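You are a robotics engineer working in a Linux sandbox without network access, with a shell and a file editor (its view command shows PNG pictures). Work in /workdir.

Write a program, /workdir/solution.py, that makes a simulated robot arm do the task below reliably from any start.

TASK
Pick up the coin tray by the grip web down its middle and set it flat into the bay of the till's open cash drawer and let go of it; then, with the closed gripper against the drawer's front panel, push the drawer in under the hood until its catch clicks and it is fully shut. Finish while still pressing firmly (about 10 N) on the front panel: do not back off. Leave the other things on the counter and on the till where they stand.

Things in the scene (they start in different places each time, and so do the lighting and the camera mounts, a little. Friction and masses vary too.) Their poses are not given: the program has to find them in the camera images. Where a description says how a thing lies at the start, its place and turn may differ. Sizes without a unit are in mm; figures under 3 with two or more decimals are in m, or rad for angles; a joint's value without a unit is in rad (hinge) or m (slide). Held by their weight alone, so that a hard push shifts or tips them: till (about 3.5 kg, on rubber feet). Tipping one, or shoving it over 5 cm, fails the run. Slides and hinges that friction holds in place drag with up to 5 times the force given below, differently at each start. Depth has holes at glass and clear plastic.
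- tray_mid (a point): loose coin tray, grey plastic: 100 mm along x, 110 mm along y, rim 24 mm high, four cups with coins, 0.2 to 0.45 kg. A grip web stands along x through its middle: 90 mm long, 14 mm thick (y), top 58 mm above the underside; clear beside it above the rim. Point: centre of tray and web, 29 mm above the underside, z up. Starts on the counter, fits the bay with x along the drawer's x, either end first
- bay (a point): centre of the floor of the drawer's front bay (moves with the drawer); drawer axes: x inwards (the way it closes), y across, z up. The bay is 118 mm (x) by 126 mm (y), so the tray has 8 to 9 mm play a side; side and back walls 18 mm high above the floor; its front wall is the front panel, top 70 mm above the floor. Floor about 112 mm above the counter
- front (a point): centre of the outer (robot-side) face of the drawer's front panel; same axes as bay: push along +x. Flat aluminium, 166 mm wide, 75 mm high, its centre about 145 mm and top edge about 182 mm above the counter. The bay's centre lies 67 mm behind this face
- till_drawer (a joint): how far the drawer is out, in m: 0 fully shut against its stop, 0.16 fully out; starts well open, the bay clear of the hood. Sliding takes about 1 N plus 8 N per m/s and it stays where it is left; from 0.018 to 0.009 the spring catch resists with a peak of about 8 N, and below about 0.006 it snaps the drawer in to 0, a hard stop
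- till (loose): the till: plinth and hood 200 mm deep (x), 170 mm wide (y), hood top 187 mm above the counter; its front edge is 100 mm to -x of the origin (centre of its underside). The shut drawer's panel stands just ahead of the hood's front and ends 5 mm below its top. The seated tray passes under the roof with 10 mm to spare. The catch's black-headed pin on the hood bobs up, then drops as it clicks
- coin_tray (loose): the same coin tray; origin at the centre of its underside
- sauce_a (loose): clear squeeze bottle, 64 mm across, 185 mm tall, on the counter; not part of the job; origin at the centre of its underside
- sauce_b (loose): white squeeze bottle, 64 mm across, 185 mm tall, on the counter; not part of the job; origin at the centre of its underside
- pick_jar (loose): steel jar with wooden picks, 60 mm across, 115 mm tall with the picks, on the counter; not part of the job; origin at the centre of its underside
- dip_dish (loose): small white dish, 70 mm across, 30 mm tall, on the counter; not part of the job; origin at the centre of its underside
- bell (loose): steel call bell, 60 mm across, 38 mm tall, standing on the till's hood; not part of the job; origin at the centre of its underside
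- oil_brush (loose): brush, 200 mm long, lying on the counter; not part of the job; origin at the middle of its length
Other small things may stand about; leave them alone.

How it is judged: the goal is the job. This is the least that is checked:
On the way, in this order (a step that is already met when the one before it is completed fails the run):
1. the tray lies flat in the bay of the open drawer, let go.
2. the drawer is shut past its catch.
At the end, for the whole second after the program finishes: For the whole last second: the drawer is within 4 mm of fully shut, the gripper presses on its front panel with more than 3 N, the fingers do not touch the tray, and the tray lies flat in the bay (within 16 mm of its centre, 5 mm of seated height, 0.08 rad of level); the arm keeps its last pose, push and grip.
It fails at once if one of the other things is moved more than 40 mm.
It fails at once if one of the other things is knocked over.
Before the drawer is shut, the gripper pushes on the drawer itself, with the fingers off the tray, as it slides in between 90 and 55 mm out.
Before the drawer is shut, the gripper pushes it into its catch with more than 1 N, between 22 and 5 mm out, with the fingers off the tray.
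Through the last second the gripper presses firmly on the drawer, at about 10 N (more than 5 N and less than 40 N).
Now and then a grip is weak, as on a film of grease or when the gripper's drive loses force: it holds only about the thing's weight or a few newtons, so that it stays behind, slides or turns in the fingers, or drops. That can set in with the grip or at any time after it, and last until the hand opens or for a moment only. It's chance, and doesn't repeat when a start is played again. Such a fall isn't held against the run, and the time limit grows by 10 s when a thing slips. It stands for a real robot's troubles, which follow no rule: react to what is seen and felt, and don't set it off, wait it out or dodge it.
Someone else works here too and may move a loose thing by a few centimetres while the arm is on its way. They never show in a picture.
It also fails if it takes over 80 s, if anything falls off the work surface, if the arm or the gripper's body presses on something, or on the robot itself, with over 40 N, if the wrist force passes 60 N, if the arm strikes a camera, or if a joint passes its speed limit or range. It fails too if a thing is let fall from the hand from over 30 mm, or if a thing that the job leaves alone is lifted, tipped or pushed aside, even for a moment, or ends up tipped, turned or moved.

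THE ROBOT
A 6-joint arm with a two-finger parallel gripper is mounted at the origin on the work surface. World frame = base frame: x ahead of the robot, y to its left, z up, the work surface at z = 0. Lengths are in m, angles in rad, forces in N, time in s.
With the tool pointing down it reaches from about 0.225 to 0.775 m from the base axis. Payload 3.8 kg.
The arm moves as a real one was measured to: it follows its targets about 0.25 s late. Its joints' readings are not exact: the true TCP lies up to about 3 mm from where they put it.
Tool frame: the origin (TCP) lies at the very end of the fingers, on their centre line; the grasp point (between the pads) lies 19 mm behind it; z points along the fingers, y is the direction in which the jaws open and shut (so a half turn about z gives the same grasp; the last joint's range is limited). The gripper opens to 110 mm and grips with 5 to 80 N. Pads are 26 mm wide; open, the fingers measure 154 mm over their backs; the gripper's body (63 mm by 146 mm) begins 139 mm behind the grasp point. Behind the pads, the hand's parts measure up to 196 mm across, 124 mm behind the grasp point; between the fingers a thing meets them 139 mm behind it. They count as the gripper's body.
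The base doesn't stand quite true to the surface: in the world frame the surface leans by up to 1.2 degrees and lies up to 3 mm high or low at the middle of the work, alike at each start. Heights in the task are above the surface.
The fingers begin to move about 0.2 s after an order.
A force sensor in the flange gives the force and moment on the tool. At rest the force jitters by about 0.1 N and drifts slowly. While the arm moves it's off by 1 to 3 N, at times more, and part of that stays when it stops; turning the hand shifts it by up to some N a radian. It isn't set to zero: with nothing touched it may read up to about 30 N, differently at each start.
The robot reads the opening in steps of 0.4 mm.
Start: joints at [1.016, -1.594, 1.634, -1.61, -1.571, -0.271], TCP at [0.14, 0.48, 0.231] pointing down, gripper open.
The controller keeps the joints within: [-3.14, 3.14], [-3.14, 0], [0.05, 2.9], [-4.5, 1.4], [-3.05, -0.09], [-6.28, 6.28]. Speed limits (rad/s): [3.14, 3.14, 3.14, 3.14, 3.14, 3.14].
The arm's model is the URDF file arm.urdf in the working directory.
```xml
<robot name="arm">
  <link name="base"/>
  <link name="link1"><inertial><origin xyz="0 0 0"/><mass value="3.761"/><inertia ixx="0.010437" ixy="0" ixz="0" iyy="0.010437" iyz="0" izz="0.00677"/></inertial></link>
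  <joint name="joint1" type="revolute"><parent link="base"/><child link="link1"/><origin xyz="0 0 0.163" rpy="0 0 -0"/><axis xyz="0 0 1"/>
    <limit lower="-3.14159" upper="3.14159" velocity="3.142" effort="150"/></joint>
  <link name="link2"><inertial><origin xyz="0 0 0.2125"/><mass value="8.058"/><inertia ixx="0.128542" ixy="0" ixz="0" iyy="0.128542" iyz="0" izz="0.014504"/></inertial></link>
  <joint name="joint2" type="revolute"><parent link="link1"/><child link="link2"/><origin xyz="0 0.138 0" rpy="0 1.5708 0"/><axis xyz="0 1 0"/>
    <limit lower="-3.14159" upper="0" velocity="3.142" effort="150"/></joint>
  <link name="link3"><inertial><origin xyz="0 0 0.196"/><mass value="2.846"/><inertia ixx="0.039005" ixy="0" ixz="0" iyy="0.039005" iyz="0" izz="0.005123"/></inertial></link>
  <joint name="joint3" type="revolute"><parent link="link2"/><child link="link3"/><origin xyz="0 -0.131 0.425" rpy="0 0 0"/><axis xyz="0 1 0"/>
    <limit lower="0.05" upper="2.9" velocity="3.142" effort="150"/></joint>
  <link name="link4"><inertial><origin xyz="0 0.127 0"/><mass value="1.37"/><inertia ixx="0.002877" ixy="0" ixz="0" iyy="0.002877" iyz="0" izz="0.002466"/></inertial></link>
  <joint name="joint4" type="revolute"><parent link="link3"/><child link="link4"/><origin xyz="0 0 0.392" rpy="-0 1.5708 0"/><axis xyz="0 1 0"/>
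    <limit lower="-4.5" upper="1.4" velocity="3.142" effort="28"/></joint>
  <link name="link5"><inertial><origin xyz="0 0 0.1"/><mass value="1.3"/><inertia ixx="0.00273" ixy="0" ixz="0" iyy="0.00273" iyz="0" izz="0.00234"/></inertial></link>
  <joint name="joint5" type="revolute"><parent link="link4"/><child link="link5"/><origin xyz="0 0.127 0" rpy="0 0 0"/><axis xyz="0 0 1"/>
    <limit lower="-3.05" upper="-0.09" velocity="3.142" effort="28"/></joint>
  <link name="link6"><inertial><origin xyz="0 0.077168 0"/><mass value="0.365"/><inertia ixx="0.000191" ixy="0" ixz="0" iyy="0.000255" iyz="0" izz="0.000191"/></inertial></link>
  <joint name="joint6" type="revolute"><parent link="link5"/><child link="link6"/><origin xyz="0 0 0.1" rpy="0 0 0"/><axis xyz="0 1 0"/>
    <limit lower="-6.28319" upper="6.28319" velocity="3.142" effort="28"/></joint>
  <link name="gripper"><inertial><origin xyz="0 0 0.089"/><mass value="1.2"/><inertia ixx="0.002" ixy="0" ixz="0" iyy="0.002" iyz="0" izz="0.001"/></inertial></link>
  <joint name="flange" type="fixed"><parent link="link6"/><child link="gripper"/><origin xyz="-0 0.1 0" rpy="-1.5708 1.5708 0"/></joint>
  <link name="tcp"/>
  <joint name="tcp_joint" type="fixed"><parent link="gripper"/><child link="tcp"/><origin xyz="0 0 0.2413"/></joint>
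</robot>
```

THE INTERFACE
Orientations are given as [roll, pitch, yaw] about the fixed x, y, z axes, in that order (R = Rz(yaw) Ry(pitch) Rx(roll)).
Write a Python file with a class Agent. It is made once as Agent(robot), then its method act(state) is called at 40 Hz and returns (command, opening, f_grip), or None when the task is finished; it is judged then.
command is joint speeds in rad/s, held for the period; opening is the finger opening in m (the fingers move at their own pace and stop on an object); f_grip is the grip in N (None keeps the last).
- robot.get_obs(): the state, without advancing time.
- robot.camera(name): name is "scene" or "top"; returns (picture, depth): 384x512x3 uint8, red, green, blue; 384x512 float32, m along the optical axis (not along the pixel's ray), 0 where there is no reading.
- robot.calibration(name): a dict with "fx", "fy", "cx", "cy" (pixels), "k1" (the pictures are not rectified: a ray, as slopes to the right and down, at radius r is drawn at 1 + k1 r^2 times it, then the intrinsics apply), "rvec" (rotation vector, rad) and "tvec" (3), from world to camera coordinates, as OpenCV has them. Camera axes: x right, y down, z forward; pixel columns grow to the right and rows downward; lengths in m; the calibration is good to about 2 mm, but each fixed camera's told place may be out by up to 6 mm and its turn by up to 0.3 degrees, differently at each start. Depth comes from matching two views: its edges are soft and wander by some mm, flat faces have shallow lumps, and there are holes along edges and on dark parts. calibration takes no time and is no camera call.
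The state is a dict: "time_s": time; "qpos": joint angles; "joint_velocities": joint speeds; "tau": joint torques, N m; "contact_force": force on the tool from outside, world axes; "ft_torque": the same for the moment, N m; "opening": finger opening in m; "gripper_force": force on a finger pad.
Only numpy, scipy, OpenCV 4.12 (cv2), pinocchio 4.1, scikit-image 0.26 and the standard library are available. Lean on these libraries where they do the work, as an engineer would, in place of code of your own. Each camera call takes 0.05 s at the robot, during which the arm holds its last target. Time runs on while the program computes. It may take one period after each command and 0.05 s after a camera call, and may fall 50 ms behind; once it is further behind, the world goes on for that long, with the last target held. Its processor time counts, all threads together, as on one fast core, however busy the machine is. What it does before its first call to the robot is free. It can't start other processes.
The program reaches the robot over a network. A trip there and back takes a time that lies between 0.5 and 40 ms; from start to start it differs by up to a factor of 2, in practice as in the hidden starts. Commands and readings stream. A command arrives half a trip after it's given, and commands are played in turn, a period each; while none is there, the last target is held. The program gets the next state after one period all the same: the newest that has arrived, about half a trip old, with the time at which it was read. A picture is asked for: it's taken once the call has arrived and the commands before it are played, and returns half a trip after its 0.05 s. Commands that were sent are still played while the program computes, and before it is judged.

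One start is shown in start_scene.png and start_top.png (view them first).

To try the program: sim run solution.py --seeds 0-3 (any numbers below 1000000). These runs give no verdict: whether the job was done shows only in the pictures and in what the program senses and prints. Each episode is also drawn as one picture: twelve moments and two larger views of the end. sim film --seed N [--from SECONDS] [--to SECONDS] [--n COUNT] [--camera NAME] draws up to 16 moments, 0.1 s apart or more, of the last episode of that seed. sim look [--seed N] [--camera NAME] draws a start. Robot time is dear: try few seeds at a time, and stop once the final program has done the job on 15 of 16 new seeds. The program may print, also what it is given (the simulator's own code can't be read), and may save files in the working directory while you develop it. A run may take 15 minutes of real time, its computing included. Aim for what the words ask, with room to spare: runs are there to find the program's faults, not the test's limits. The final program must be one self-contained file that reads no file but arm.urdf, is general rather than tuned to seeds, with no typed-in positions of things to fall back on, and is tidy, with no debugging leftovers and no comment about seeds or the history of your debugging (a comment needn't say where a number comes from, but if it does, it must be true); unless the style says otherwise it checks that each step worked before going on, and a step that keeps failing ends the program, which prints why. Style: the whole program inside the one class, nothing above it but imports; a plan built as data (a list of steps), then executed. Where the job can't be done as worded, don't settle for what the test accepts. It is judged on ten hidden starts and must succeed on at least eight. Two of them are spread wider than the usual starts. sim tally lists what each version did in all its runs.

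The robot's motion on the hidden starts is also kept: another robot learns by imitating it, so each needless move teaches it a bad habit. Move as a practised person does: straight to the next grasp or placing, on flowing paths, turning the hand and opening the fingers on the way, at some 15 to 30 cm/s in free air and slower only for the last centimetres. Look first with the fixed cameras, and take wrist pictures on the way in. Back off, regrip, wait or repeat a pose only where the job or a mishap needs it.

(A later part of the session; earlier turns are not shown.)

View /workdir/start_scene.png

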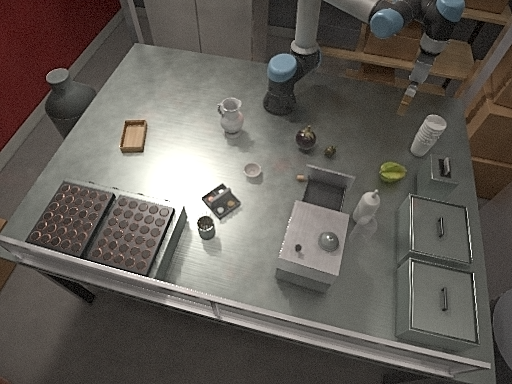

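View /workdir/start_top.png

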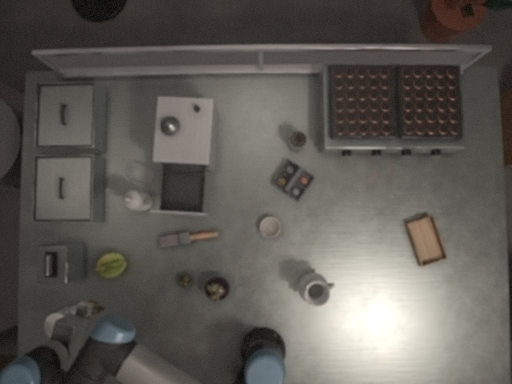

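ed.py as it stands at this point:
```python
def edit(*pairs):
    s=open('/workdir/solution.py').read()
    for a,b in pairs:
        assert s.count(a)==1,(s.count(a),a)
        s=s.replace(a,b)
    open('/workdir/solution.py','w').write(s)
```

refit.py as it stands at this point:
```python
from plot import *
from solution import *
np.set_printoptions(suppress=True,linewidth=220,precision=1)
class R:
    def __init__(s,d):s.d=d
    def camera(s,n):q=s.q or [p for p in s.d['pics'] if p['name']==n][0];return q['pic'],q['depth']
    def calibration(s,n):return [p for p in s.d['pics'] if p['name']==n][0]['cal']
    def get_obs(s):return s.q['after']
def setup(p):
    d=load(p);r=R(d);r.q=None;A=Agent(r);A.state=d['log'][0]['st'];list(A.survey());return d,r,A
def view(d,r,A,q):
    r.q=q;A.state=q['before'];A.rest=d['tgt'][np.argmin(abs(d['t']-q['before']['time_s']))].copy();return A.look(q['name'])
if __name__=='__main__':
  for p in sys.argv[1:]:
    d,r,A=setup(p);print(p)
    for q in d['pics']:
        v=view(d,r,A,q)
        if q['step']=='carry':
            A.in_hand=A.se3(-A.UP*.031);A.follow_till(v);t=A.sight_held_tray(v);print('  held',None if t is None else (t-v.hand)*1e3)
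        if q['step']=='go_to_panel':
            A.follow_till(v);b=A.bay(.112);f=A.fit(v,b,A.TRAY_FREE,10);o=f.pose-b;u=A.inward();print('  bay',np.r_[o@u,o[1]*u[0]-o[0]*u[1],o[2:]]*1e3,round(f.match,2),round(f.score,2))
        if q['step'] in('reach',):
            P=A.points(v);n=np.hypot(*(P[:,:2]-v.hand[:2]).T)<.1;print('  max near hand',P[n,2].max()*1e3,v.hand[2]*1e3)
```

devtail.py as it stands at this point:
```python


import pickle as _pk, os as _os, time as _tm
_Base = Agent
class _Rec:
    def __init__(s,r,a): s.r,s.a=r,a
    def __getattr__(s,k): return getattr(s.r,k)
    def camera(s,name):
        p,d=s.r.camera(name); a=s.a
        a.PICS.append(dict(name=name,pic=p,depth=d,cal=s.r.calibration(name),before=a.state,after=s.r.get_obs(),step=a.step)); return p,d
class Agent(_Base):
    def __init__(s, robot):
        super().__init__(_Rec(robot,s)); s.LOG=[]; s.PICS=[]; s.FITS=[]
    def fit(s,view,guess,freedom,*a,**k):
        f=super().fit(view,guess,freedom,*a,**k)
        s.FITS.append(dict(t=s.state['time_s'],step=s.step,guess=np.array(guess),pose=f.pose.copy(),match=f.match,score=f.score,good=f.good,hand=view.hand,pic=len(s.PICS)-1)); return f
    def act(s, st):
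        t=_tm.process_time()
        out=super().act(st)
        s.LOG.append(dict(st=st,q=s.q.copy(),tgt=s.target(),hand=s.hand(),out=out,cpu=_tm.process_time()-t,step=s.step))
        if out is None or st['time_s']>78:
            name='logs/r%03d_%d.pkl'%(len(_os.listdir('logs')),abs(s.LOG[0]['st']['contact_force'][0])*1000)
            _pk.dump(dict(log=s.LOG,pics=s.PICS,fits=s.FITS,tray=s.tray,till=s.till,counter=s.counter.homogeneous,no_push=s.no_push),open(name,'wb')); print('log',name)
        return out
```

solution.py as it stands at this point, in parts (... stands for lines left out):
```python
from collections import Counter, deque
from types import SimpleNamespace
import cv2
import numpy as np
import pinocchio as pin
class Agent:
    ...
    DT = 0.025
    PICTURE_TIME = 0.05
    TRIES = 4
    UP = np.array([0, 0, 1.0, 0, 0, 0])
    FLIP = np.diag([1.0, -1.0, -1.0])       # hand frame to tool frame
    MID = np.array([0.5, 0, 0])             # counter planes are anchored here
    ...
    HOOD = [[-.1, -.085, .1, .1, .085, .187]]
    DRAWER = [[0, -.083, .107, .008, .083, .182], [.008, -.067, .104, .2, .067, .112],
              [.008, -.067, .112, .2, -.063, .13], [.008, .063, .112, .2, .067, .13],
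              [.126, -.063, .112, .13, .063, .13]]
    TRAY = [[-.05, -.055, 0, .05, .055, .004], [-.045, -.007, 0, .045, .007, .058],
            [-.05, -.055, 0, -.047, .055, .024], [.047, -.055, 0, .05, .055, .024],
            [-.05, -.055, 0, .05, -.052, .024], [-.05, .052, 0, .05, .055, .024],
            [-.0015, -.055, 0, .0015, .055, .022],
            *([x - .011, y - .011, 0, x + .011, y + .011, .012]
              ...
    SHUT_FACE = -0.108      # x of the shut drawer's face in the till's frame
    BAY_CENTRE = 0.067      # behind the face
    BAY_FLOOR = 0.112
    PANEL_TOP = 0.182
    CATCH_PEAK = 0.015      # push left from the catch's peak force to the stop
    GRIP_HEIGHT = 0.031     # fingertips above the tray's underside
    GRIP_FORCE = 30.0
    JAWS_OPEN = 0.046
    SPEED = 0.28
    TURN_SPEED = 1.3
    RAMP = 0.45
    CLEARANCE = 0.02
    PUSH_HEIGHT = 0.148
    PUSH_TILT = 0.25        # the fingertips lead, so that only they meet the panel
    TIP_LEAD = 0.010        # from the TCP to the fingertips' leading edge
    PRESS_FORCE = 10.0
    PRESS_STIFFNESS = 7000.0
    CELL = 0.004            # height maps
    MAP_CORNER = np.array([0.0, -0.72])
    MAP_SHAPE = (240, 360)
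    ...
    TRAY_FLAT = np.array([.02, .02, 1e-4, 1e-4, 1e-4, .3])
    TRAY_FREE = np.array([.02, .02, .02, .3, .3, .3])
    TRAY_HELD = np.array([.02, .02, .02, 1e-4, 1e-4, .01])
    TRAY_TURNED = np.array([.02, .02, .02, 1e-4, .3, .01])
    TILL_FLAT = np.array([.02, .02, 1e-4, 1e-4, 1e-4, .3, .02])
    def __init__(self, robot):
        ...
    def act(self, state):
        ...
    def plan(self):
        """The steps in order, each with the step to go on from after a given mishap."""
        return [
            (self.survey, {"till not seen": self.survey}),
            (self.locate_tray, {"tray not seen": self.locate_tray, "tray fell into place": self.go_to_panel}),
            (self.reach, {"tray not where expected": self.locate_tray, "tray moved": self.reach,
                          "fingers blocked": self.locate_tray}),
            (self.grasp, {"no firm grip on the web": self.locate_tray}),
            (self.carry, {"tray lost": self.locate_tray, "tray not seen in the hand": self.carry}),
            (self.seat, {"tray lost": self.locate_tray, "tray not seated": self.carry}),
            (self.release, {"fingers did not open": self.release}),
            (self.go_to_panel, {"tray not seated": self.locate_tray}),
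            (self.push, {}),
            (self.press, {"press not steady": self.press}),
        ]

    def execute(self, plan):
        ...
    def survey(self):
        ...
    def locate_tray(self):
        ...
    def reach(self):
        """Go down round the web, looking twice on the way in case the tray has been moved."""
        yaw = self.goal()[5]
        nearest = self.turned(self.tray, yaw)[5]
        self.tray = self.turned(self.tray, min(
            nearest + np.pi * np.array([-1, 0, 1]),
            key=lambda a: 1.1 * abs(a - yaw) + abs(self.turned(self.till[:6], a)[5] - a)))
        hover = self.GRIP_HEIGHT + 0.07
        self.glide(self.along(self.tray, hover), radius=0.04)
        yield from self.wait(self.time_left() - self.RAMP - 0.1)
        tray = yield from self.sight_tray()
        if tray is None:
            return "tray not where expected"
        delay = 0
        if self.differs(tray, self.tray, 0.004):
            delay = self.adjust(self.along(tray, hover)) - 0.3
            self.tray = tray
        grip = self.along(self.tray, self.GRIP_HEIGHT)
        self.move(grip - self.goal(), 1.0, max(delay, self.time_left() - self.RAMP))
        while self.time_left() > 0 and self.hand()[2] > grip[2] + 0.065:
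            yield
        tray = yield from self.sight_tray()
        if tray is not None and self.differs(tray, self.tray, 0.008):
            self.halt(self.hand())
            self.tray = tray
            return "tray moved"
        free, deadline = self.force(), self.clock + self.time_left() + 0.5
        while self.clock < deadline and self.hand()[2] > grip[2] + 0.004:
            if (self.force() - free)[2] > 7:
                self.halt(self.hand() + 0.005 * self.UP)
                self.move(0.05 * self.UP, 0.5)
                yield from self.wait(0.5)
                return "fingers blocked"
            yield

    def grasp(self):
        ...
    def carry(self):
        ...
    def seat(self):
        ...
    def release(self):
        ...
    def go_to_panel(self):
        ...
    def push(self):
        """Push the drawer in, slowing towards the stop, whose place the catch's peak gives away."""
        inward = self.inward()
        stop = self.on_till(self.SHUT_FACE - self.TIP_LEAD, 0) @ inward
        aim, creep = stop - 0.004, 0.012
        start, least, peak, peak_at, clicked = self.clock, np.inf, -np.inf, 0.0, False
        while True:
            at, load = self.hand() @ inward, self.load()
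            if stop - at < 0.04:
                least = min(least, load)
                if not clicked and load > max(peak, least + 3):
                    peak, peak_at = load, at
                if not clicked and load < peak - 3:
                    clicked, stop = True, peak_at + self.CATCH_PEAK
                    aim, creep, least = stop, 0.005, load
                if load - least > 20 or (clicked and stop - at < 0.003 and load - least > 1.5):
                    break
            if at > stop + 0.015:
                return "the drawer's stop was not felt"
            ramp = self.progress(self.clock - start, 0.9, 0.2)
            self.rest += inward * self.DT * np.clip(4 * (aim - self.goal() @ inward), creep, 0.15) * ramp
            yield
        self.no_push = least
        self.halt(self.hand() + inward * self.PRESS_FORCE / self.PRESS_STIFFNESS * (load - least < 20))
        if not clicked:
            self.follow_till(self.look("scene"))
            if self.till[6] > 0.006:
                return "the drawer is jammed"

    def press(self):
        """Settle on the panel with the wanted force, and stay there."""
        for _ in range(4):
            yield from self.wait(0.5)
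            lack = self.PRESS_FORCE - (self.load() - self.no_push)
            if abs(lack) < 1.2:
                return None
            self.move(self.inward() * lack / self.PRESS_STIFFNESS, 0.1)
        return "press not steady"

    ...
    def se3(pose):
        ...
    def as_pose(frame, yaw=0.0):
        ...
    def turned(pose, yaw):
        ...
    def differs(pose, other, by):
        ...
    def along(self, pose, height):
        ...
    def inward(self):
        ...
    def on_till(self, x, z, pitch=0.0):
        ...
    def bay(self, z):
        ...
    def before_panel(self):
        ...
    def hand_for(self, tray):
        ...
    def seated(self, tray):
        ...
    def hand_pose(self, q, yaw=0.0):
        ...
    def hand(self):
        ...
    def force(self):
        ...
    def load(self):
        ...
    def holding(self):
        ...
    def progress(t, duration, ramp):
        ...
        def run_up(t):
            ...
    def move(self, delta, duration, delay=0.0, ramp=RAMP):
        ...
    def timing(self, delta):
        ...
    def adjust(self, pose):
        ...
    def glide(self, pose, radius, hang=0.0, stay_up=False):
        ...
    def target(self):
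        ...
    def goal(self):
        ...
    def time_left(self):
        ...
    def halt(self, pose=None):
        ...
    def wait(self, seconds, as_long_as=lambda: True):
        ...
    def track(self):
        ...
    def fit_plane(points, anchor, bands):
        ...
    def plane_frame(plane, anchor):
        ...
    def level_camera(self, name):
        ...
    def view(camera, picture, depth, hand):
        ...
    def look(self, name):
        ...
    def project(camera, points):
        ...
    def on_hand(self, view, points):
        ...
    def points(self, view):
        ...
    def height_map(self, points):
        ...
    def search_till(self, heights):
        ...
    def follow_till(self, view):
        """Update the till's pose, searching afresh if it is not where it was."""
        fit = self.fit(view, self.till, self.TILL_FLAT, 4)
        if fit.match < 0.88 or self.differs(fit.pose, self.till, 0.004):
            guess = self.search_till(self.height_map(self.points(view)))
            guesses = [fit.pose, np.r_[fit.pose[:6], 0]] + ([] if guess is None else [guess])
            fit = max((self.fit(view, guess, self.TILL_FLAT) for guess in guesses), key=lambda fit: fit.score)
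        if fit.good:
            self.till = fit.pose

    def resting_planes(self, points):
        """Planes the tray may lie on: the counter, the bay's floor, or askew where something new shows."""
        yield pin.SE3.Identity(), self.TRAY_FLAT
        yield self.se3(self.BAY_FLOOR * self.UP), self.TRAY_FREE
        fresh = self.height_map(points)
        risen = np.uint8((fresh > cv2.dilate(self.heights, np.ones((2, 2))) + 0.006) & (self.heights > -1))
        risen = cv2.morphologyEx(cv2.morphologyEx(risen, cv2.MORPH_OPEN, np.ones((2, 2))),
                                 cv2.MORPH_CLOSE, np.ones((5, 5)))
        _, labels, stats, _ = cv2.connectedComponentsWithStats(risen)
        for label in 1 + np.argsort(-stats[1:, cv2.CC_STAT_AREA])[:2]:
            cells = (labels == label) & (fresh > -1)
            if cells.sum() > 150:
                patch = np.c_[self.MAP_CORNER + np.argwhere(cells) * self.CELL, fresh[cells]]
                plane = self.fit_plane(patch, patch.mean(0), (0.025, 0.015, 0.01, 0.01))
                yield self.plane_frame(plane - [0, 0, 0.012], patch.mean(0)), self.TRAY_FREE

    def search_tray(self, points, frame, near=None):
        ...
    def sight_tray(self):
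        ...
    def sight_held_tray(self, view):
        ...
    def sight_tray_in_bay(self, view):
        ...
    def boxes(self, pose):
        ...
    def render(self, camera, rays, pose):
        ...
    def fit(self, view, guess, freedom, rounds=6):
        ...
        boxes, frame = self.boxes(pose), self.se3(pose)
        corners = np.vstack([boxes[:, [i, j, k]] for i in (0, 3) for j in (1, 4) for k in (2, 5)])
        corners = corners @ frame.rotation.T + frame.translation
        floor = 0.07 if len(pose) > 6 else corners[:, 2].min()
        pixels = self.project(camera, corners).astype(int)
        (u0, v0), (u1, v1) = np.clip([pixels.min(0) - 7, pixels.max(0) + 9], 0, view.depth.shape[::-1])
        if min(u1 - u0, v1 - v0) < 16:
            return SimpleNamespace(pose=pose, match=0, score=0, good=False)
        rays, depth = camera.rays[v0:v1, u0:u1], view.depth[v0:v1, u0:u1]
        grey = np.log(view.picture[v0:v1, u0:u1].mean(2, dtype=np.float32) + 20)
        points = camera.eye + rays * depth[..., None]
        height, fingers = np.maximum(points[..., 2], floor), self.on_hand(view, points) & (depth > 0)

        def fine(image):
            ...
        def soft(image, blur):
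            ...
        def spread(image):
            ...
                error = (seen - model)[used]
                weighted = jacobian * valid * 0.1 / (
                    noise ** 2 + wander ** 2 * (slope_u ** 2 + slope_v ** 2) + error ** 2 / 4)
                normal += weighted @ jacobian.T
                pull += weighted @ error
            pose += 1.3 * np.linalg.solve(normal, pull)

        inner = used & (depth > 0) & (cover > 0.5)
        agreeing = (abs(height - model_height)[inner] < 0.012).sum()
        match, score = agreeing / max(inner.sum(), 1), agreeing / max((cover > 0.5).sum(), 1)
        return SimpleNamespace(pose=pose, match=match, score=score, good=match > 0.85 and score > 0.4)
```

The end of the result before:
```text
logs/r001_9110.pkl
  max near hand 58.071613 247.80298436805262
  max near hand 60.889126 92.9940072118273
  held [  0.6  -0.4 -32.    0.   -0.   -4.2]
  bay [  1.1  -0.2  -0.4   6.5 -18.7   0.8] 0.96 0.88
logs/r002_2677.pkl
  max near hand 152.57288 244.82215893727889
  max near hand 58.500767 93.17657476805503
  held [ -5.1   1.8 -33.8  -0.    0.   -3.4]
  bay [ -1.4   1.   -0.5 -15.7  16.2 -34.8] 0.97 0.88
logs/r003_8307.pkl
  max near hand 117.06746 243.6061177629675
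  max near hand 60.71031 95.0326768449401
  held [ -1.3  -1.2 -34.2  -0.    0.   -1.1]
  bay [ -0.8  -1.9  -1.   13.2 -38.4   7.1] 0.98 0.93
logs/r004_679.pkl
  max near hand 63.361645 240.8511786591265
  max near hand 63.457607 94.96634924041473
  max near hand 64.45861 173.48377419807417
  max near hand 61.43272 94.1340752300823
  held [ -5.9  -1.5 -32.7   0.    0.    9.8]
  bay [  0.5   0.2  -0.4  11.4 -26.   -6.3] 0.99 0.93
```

```bash
cd /workdir; python3 - <<'E'
from ed import edit
s=open('solution.py').read()
old=s[s.index("        inward = self.inward()\n        stop"):s.index("    def press(self)")]
new='''        inward = self.inward()
        stop = expected = self.on_till(self.SHUT_FACE - self.TIP_LEAD, 0) @ inward
        aim, creep, start = stop - 0.004, 0.012, self.clock
        least, peak, peak_at, clicked = np.inf, -np.inf, 0.0, False
        while True:
            at, load = self.hand() @ inward, self.load()
            if stop - at < 0.04:
                least = min(least, load)
            if not clicked and stop - at < 0.03 and load > max(peak, least + 3):
                peak, peak_at = load, at
            if not clicked and load < peak - 3:
                clicked, stop = True, peak_at + self.CATCH_PEAK
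                aim, creep, least = stop, 0.005, load
            if clicked and stop - at < 0.003 and load - least > 1.5:
                self.halt(self.hand() + inward * self.PRESS_FORCE / self.PRESS_STIFFNESS)
                break
            if load - least > 20:
                self.halt(self.hand())
                break
            if at > stop + 0.015:
                return "the drawer's stop was not felt"
            speed = np.clip(4 * (aim - self.goal() @ inward), creep, 0.15) * self.progress(self.clock - start, 0.9, 0.2)
            self.rest = self.rest + inward * speed * self.DT
            yield
        # The catch pulls the drawer away from the fingers, so the least load is the sensor's zero.
        self.no_push = least
        if not clicked or abs(at - expected) > 0.009:
            self.follow_till(self.look("top"))
            if self.till[6] > 0.007:
                return "the drawer is jammed"

'''
edit((old,new),
('''        self.move(grip - self.goal(), 1.0, max(delay, self.time_left() - self.RAMP))
        while self.time_left() > 0 and self.hand()[2] > grip[2] + 0.065:''','''        self.move(grip - self.goal(), 1.05, max(delay, self.time_left() - self.RAMP + 0.05))
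        while self.time_left() > 0 and self.hand()[2] > grip[2] + 0.068:'''))
E
cat >> summ.py <<'E'
    # clearances in the till frame, from the arm's readings
    till0=[f['pose'] for f in d['fits'] if len(f['pose'])==7 and f['step']=='go_to_panel']
    if till0:
        from scipy.spatial.transform import Rotation as Ro
        tl=till0[-1];Rt=Ro.from_euler('z',tl[5]).as_matrix();fx=-.108-tl[6]
        def clear(pts,steps,box,off=0):
            m=np.isin(S,steps);h=d['hand'][m];R=Ro.from_euler('xyz',h[:,3:]).as_matrix()
            P=(np.einsum('nij,kj->nki',R,pts)+h[:,None,:3]+off-tl[:3])@Rt
            return np.linalg.norm(np.maximum(np.maximum(box[:3]-P,P-box[3:]),0),axis=-1).min()*1e3
        g=np.array([[x,y,z] for x in np.linspace(-.05,.05,11) for y in np.linspace(-.055,.055,11) for z in(-.031,-.007)])
        held=[f for f in d['fits'] if f['step']=='carry' and len(f['pose'])==6][-1];off=(held['pose']-held['hand'])[:3]+[0,0,.031]
        panel=np.array([fx,-.083,.107,fx+.008,.083,.182]);hood=np.array([-.1,-.085,0,.1,.085,.187])
        fg=np.array([[x,0,z] for x in(-.013,0,.013) for z in(0,.01,.02,.03,.04)])
        i=np.where(S=='push')[0][:14];S2=S.copy();S=np.where(np.isin(np.arange(len(S)),i),'go_to_panel',S)
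        print('   clearance tray-panel %.1f tray-hood %.1f fingers-panel %.1f  max z reach %.0f carry %.0f'%(clear(g,['carry','seat'],panel,off),clear(g,['carry','seat'],hood,off),clear(fg,['go_to_panel'],panel),d['hand'][S=='reach',2].max()*1e3,d['hand'][np.isin(S,['carry','seat']),2].max()*1e3))
E
cat > go.sh <<'E'
n=$(ls logs|wc -l); cat solution.py devtail.py $2 > dev.py; sim run dev.py --seeds $1 | grep -v -e drawn -e printed: | sed 's/(forces smoothed.*limit)//'; python3 summ.py $(ls logs/*|tail -n +$((n+1))) | sed 's/np.float64//g'
E
bash go.sh 4-11
```

```text
seed 4: ran (15.43 s, 0.53 s of it while the program computed)
  peaks : {'wrist_N': 10.86, 'joint_speed': 0.33}
    The tray is in the drawer and the drawer is shut.
    log logs/r005_20605.pkl
seed 5: ran (15.97 s, 0.43 s of it while the program computed)
  peaks : {'wrist_N': 10.7, 'joint_speed': 0.32}
    The tray is in the drawer and the drawer is shut.
    log logs/r006_4113.pkl
seed 6: stopped at 17.74 s: the force at the wrist passed 60 N (17.74 s, 1.44 s of it while the program computed)
  peaks : {'wrist_N': 60.11, 'joint_speed': 0.31}
    5.7 s, 'carry': tray lost.
    12.9 s, 'go_to_panel': tray not seated.
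    17.7 s, 'seat': tray not seated.
seed 7: stopped at 15.77 s: the force at the wrist passed 60 N (15.77 s, 1.43 s of it while the program computed)
  peaks : {'wrist_N': 62.84, 'joint_speed': 0.4}
    10.7 s, 'go_to_panel': tray not seated.
    15.7 s, 'seat': tray not seated.
seed 8: ran (15.68 s, 0.45 s of it while the program computed)
  peaks : {'wrist_N': 10.72, 'joint_speed': 0.32}; upsets: ['coin_tray was moved 16 mm at 3.9 s']
    4.4 s, 'reach': tray moved.
    The tray is in the drawer and the drawer is shut.
    log logs/r008_324.pkl
seed 9: ran (16.32 s, 0.66 s of it while the program computed)
  peaks : {'wrist_N': 11.7, 'joint_speed': 0.48}; upsets: ['coin_tray was moved 22 mm at 3.8 s']
    4.3 s, 'reach': tray moved.
    The tray is in the drawer and the drawer is shut.
    log logs/r009_9208.pkl
seed 10: ran (15.04 s, 0.43 s of it while the program computed)
  peaks : {'wrist_N': 11.29, 'joint_speed': 0.34}
    The tray is in the drawer and the drawer is shut.
    log logs/r007_5858.pkl
seed 11: ran (16.36 s, 0.55 s of it while the program computed)
  peaks : {'wrist_N': 10.67, 'joint_speed': 0.43}
    The tray is in the drawer and the drawer is shut.
    log logs/r010_13772.pkl
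8 run
logs/r005_20605.pkl grasp@4.6 carry@5.0 seat@6.6 release@8.4 go_to_panel@8.6 push@9.6 press@12.6 end 14.1
   6.4 held [ -1.6  -1.  -32.3   0.    0.4  -2.1] 0.98 0.60
   6.4 held [ -1.6  -1.  -32.3   0.    0.   -2. ] 0.97 0.60
   in bay [ -0.4   0.8  -0.5 -24.  -40.3 -14.4] 0.98 0.91 till 0.89
   reach [([2.0, 1.0, 3.0], (0.98), (0.95)), ([2.0, 1.0, -1.0], (0.99), (0.91))]
   seat z 143.2 peak 5.3   catch 11.3 N at -19.5, contact at -5.4, press max 9.2 final 8.9 padx2 8.7 cpu [ 40.8  45.3  50.5 442.3]
   clearance tray-panel 5.9 tray-hood 34.8 fingers-panel 11.3  max z reach 239 carry 238
logs/r006_4113.pkl grasp@5.1 carry@5.4 seat@7.9 release@9.9 go_to_panel@10.2 push@11.1 press@13.7 end 14.7
   7.8 held [  0.9  -2.9 -36.5   0.  -47.6   4.7] 0.97 0.62
   7.8 held [  0.4  -2.4 -35.8  -0.   -0.    0.5] 0.94 0.59
   in bay [  1.3  -0.4  -1.6   4.4  37.5 -11. ] 0.94 0.86 till 0.92
   reach [([4.0, 1.0, 4.0], (0.97), (0.9)), ([4.0, 1.0, 12.0], (0.96), (0.83))]
   seat z 144.1 peak 12.1   catch 12.0 N at -26.3, contact at -11.2, press max 9.7 final 9.5 padx2 9.6 cpu [ 29.1  29.3  34.7 422.7]
   clearance tray-panel 7.3 tray-hood 15.4 fingers-panel 8.8  max z reach 241 carry 238
logs/r007_5858.pkl grasp@4.9 carry@5.3 seat@6.9 release@8.8 go_to_panel@9.0 push@9.9 press@12.7 end 13.7
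   6.8 held [  2.9   1.3 -33.    0.  -11.6  -1.4] 0.98 0.66
   6.8 held [  2.7   1.3 -32.9   0.   -0.   -2.4] 0.97 0.65
   in bay [ 1.6  1.3  0.5 -7.9 11.4 -5.6] 1.00 0.93 till 0.89
   reach [([1.0, -0.0, 12.0], (0.97), (0.94)), ([1.0, 0.0, -7.0], (0.97), (0.79))]
   seat z 143.1 peak 14.7   catch 10.7 N at -24.0, contact at -9.3, press max 10.2 final 10.0 padx2 10.1 cpu [ 30.9  34.3  39.3 422.6]
   clearance tray-panel 8.4 tray-hood 8.4 fingers-panel 7.2  max z reach 240 carry 244
logs/r008_324.pkl grasp@5.7 carry@6.0 seat@7.7 release@9.6 go_to_panel@9.9 push@10.8 press@13.4 end 14.4
   7.6 held [ -0.5  -3.2 -34.6  -0.  -24.3  -3. ] 0.98 0.63
   7.6 held [ -0.9  -3.2 -34.3  -0.   -0.   -4.3] 0.96 0.62
   in bay [-1.5 -1.3 -0.   9.1 36.2 -3.7] 0.99 0.94 till 0.90
   reach [([1.0, 0.0, -0.0], (0.97), (0.96)), ([10.0, 14.0, -9.0], (0.98), (0.91)), ([-0.0, 0.0, 55.0], (0.98), (0.91)), ([0.0, -0.0, 3.0], (0.96), (0.86)), ([-0.0, -0.0, -4.0], (0.98), (0.86))]
   seat z 144.3 peak 14.2   catch 11.6 N at -28.0, contact at -12.8, press max 10.1 final 10.0 padx2 9.7 cpu [ 33.2  37.2  57.6 381.6]
   clearance tray-panel 4.6 tray-hood 43.4 fingers-panel 11.7  max z reach 241 carry 238
logs/r009_9208.pkl grasp@5.7 carry@6.0 seat@8.2 release@10.1 go_to_panel@10.3 push@11.2 press@14.0 end 15.0
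   7.8 held [-11.   -2.  -31.4  -0.  -19.8  -3.2] 0.94 0.52
   7.8 held [ -8.4  -0.1 -31.9  -0.  -22.8  -5.6] 0.87 0.49
   7.8 held [-11.3  -2.3 -31.   -0.  -31.1  -2.7] 0.91 0.50
   7.8 held [  -4.9    3.2  -33.6   -0.  -258.4   -0.3] 0.78 0.48
   7.8 held [-11.4  -1.6 -30.8  -0.  -22.9  -4.8] 0.91 0.50
   7.8 held [ -6.    1.2 -31.1  -0.  -93.4  -0.9] 0.79 0.46
   7.8 held [-11.   -1.4 -31.7  -0.   -0.   -5.4] 0.94 0.52
   in bay [ 0.7 -0.7  1.1 -2.1  9.7 -8.8] 0.94 0.82 till 0.89
   reach [([1.0, 0.0, 16.0], (0.98), (0.94)), ([-14.0, -9.0, 42.0], (0.95), (0.78)), ([3.0, -3.0, 250.0], (0.96), (0.76)), ([-3.0, -2.0, -32.0], (0.96), (0.68)), ([-4.0, -2.0, -38.0], (0.97), (0.71)), ([-2.0, -7.0, 35.0], (0.97), (0.7))]
   seat z 142.8 peak 14.9   catch 11.6 N at -25.4, contact at -10.4, press max 10.0 final 9.8 padx2 9.8 cpu [ 61.8  63.4 108.  413.9]
   clearance tray-panel 5.5 tray-hood 42.6 fingers-panel 8.1  max z reach 241 carry 238
logs/r010_13772.pkl grasp@5.2 carry@5.6 seat@7.5 release@9.3 go_to_panel@9.6 push@10.5 press@13.6 end 15.1
   7.3 held [ -7.   -5.2 -36.8   0.  -16.5  -7.4] 0.99 0.63
   7.3 held [ -6.7  -5.1 -36.4   0.  -18.4  -7.9] 0.95 0.61
   7.3 held [ -4.5  -5.7 -36.4   0.   12.6  -6.8] 0.94 0.59
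   7.3 held [ -7.   -5.1 -36.4   0.  -18.6  -7.9] 0.97 0.61
   7.3 held [ -6.4  -5.1 -36.3   0.  -16.9  -8.4] 0.94 0.60
   7.3 held [ -6.7  -5.1 -36.3   0.  -20.5  -8. ] 0.94 0.60
   7.3 held [ -7.1  -5.  -36.3   0.   -0.   -9.2] 0.97 0.61
   in bay [-0.9  4.5 -0.   8.8 -1.5  8.5] 0.98 0.86 till 0.91
   reach [([3.0, -1.0, -6.0], (0.99), (0.91)), ([3.0, 0.0, -12.0], (0.98), (0.85))]
   seat z 147.4 peak 14.6   catch 10.3 N at -19.0, contact at -4.7, press max 9.4 final 9.2 padx2 9.1 cpu [ 37.4  41.8 114.1 404.8]
   clearance tray-panel 5.0 tray-hood 32.8 fingers-panel 9.3  max z reach 245 carry 238
```

```bash
cd /workdir; sim film --seed 6 --from 5 --to 17.7 --n 16; sim film --seed 7 --from 5 --to 15.7 --n 16; sed -i "s/if out is None or st\['time_s'\]>78:/if out is None or st['time_s']>78 or (not hasattr(s,'dumped') and np.linalg.norm(st['contact_force']-s.LOG[0]['st']['contact_force'])>32):\n            s.dumped=1/" devtail.py; bash go.sh 6-7
```

```text
picture: /workdir/pics/part_0_6.png
picture: /workdir/pics/part_1_7.png
seed 6: ran (15.42 s, 0.41 s of it while the program computed)
  peaks : {'wrist_N': 10.43, 'joint_speed': 0.31}
    The tray is in the drawer and the drawer is shut.
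    log logs/r011_9294.pkl
seed 7: ran (15.99 s, 0.41 s of it while the program computed)
  peaks : {'wrist_N': 11.08, 'joint_speed': 0.4}
    The tray is in the drawer and the drawer is shut.
    log logs/r012_4922.pkl
2 run
logs/r011_9294.pkl grasp@4.8 carry@5.2 seat@6.6 release@8.6 go_to_panel@8.8 push@9.8 press@12.6 end 14.1
   6.5 held [ -1.6  -1.7 -34.   -0.   25.1  -2.8] 0.98 0.59
   6.5 held [ -2.   -1.6 -33.8   0.    0.   -5.3] 0.97 0.58
   in bay [  1.1   1.1   1.2  -4.1 -23.  -24.8] 1.00 0.94 till 0.88
   reach [([2.0, 0.0, -1.0], (0.95), (0.87)), ([2.0, -0.0, 6.0], (0.94), (0.83))]
   seat z 143.1 peak 10.7   catch 10.9 N at -23.6, contact at -9.6, press max 9.3 final 9.1 padx2 9.4 cpu [ 26.4  39.2  45.4 411.1]
   clearance tray-panel 5.5 tray-hood 45.6 fingers-panel 12.6  max z reach 240 carry 237
logs/r012_4922.pkl grasp@5.2 carry@5.5 seat@7.6 release@9.5 go_to_panel@9.7 push@10.7 press@13.7 end 14.7
   7.5 held [ -4.1  -0.4 -32.7  -0.   -2.3  -3.4] 0.98 0.62
   7.5 held [ -4.2  -0.3 -32.7  -0.   -0.   -3.8] 0.98 0.62
   in bay [  0.5   1.4   0.6 -14.5  19.1  -2.9] 0.99 0.93 till 0.90
   reach [([-0.0, 1.0, 10.0], (0.97), (0.93)), ([0.0, 0.0, 1.0], (0.98), (0.92))]
   seat z 143.5 peak 14.6   catch 11.6 N at -21.9, contact at -6.8, press max 10.1 final 9.9 padx2 10.1 cpu [ 31.4  34.4  36.9 412.9]
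   clearance tray-panel 5.5 tray-hood 35.0 fingers-panel 11.3  max z reach 241 carry 238
```

View /workdir/pics/part_0_6.png

View /workdir/pics/part_1_7.png

```bash
cd /workdir; ls pics; sim tally
```

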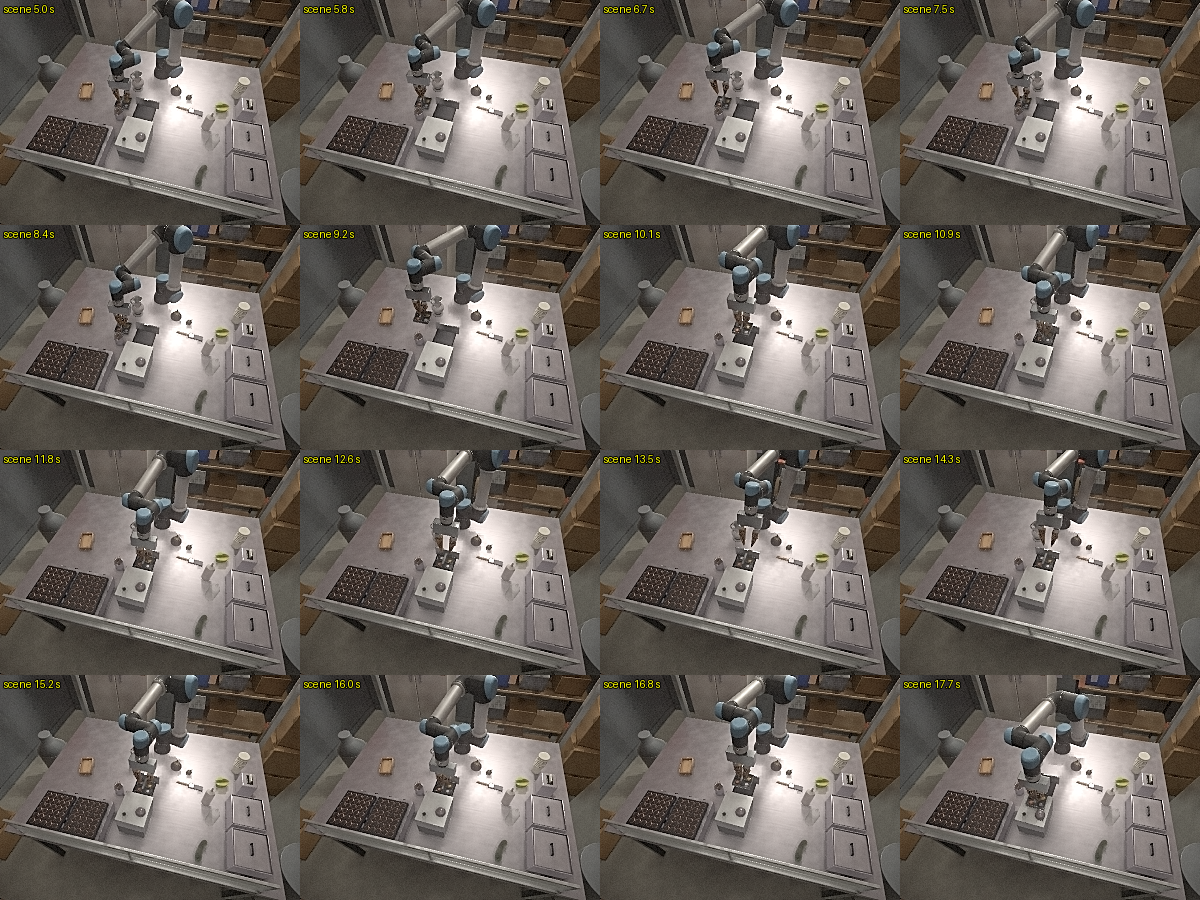

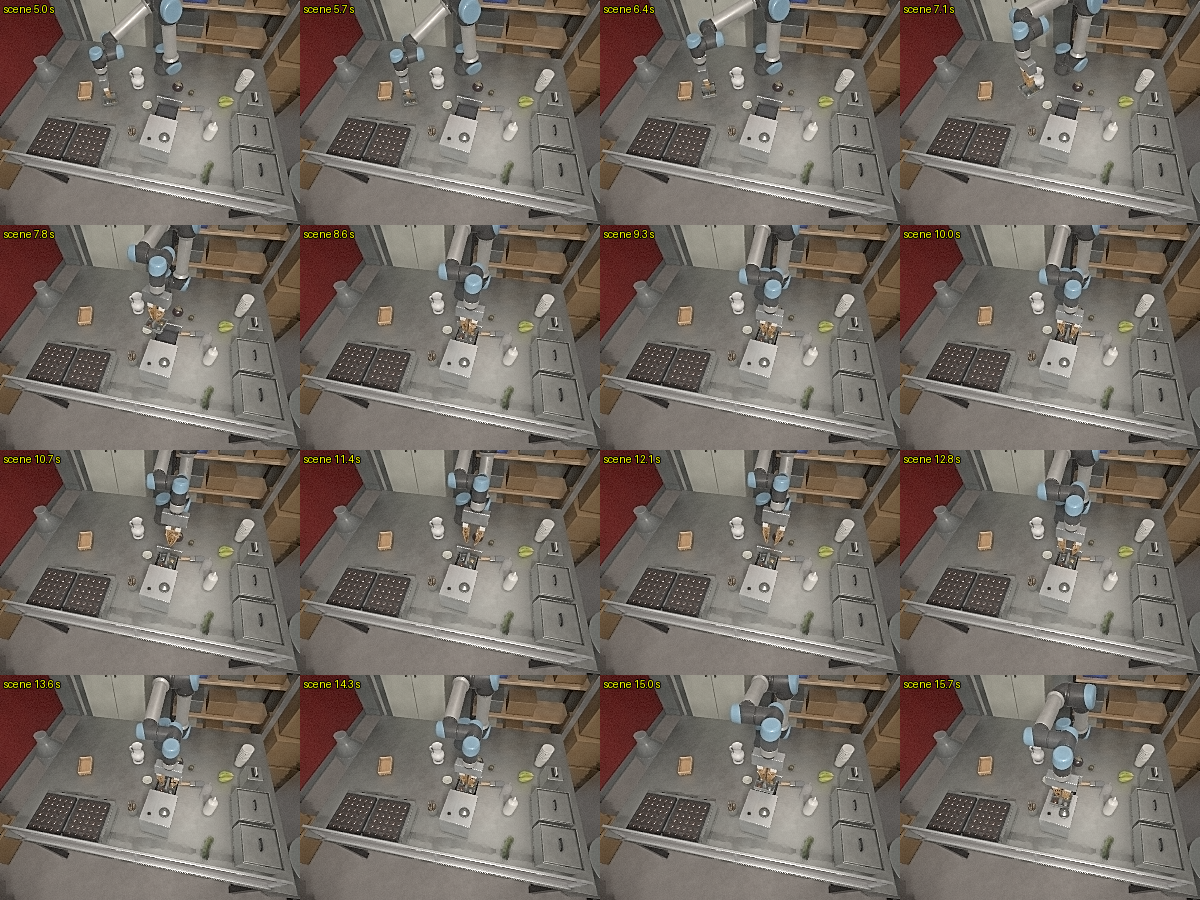

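```text
film_10_0.png
film_10_1.png
film_11_0.png
film_15_0.png
film_15_1.png
film_15_2.png
film_15_3.png
film_23_10.png
film_23_11.png
film_23_4.png
film_23_5.png
film_23_6.png
film_23_7.png
film_23_8.png
film_23_9.png
film_25_6.png
film_25_7.png
look_1.png
part_0_6.png
part_1_7.png
plot.png
plot2.png
scene.png
top.png
z0.png
z1.png
version 1, cap.py: 8 runs, on seeds 0-7; peak wrist force 0 N, highest fall 0 mm, largest shift of a thing to be left alone 0 mm
version 2, dev.py: 2 runs, on seeds 0-1; peak wrist force 148 N, highest fall 0 mm, largest shift of a thing to be left alone 22 mm
version 3, dev.py: 1 runs, on seeds 0; peak wrist force 22 N, highest fall 0 mm, largest shift of a thing to be left alone 0 mm
version 4, dev.py: 4 runs, on seeds 0-3; peak wrist force 11 N, highest fall 0 mm, largest shift of a thing to be left alone 0 mm
version 5, dev.py: 8 runs, on seeds 4-11; peak wrist force 63 N, highest fall 0 mm, largest shift of a thing to be left alone 17 mm
version 6, dev.py: 2 runs, on seeds 6-7; peak wrist force 11 N, highest fall 0 mm, largest shift of a thing to be left alone 0 mm
The program as it stands hasn't run.
```

```bash
cd /workdir; python3 - <<'E'
from ed import edit
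s=open('solution.py').read()
edit((s[s.index("        fit = self.fit(view, self.till, self.TILL_FLAT, 4)"):s.index("    def resting_planes")],
'''        fit = self.fit(view, self.till, self.TILL_FLAT, 4)
        if not fit.good or self.differs(fit.pose, self.till, 0.004):
            guess = self.search_till(self.height_map(self.points(view)))
            guesses = [fit.pose] if guess is None else [fit.pose, guess]
            fit = max((self.fit(view, guess, self.TILL_FLAT) for guess in guesses), key=lambda fit: fit.agreeing)
        if fit.good:
            self.till = fit.pose

'''),
(s[s.index("        inner = used & (depth > 0)"):],
'''        inner = used & (depth > 0) & (cover > 0.5)
        allowed = 0.009 + 0.5 * np.hypot(*np.gradient(model_height))
        agreeing = (abs(height - model_height) < allowed)[inner].sum()
        match, share = agreeing / max(inner.sum(), 1), agreeing / max((cover > 0.5).sum(), 1)
        return SimpleNamespace(pose=pose, agreeing=agreeing, match=match, score=share, good=match > 0.85 and share > 0.35)
'''),
("match=0, score=0, good=False","agreeing=0, match=0, score=0, good=False"))
E
cat > t7.py <<'E'
from refit import *
rng=np.random.default_rng(0);out={}
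def add(k,f):out.setdefault(k,[]).append((f.match,f.score))
for p in sorted(glob.glob('logs/*'))[1:]:
    d,r,A=setup(p);print(p,[round((q['after']['time_s']-q['before']['time_s'])*1e3) for q in d['pics']],np.unique(np.round(np.diff(d['t'])*1e3))[:4])
    for i,q in enumerate(d['pics']):
        v=view(d,r,A,q)
        if q['step'] in('survey','carry','go_to_panel'):
            add('till '+q['step'],A.fit(v,A.till,A.TILL_FLAT,4))
        if q['step']=='carry':
            for k in range(2):
                a=rng.uniform(0,6.3);f=A.fit(v,A.till+np.r_[np.array([np.cos(a),np.sin(a)])*.02,0,0,0,0,0],A.TILL_FLAT,4);add('till off20',f)
                A2=A.till.copy();A.till=A.till+np.r_[np.array([np.cos(a),np.sin(a)])*rng.uniform(.005,.05),0,0,0,rng.normal()*.1,0];A.follow_till(v);out.setdefault('till recover err',[]).append((abs(A.till-A2)[[0,1,6]].max(),abs(A.till-A2)[5]));A.till=A2
            add('held',A.fit(v,v.hand-A.UP*.031,A.TRAY_TURNED,8))
        if q['step']=='go_to_panel':add('bay',A.fit(v,A.bay(.112),A.TRAY_FREE,10))
        if q['step']=='locate_tray':
            tr=[f for f in d['fits'] if f['step']=='locate_tray'][0]['pose']
            add('tray',A.fit(v,tr,A.TRAY_FLAT));add('emptybay',A.fit(v,A.bay(.112),A.TRAY_FREE,10));add('turned90',A.fit(v,tr+[0,0,0,0,0,1.57],A.TRAY_FLAT))
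            add('off30',A.fit(v,tr+[.02,.02,0,0,0,0],A.TRAY_FLAT));add('empty',A.fit(v,np.array([.2,-.4,0,0,0,0]),A.TRAY_FLAT));add('emptyfree',A.fit(v,np.array([.2,-.4,0,0,0,0]),A.TRAY_FREE,10))
            add('woodbox',A.fit(v,np.array([.35,-.55,0,0,0,0.3]),A.TRAY_FREE,10));add('hood',A.fit(v,A.on_till(0,.18),A.TRAY_FREE,10))
np.set_printoptions(precision=3)
for k,v in out.items():print(k,np.percentile(v,[0,50,90,100],axis=0).T.ravel())
E
OMP_NUM_THREADS=1 python3 t7.py
```

```text
logs/r001_9110.pkl [50, 100, 308, 358, 58, 50, 50, 50] [ 25.  75.  83. 675.]
logs/r002_2677.pkl [50, 100, 325, 375, 50, 50, 50, 50] [ 25.  75. 683.]
logs/r003_8307.pkl [50, 100, 292, 342, 50, 50, 50, 50] [ 25.  75. 142. 667.]
logs/r004_679.pkl [50, 100, 317, 367, 50, 50, 50, 50, 58, 50] [ 25.  75.  83. 142.]
logs/r005_20605.pkl [50, 100, 317, 375, 50, 50, 50, 50] [ 25.  75. 100. 683.]
logs/r006_4113.pkl [50, 100, 292, 350, 50, 50, 50, 50] [ 25.  75. 667.]
logs/r007_5858.pkl [50, 100, 317, 367, 50, 50, 50, 50] [ 25.  75. 667.]
logs/r008_324.pkl [50, 100, 275, 325, 58, 50, 50, 50, 50, 50] [ 25.  75.  83. 133.]
logs/r009_9208.pkl [50, 100, 275, 325, 50, 50, 50, 50, 58, 50] [ 25.  75. 142. 192.]
logs/r010_13772.pkl [50, 100, 292, 350, 50, 50, 50, 50] [ 25.  75. 200. 658.]
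logs/r011_9294.pkl [50, 100, 292, 342, 58, 50, 50, 50] [ 25.  75.  83. 633.]
logs/r012_4922.pkl [50, 100, 275, 333, 50, 50, 50, 50] [ 25.  75. 642.]
till survey [0.914 0.942 0.959 0.963 0.826 0.861 0.887 0.902]
tray [0.928 0.982 0.992 0.997 0.846 0.955 0.977 0.986]
emptybay [0.819 0.847 0.861 0.878 0.707 0.804 0.828 0.859]
turned90 [0.617 0.751 0.777 0.781 0.511 0.644 0.686 0.7  ]
off30 [0.657 0.817 0.971 0.987 0.594 0.774 0.938 0.965]
empty [0.297 0.421 0.53  0.558 0.295 0.418 0.527 0.556]
emptyfree [0.801 0.828 0.848 0.853 0.787 0.821 0.837 0.848]
woodbox [0.547 0.657 0.69  0.694 0.543 0.645 0.67  0.688]
hood [0.618 0.678 0.709 0.718 0.615 0.667 0.698 0.705]
till carry [0.941 0.951 0.961 0.963 0.838 0.873 0.891 0.895]
till off20 [0.819 0.9   0.924 0.937 0.735 0.83  0.858 0.867]
till recover err [0.    0.001 0.001 0.002 0.    0.003 0.005 0.006]
held [0.929 0.968 0.976 0.977 0.52  0.599 0.623 0.651]
till go_to_panel [0.864 0.876 0.894 0.894 0.727 0.766 0.773 0.778]
bay [0.96  0.994 0.999 0.999 0.84  0.922 0.939 0.945]
```

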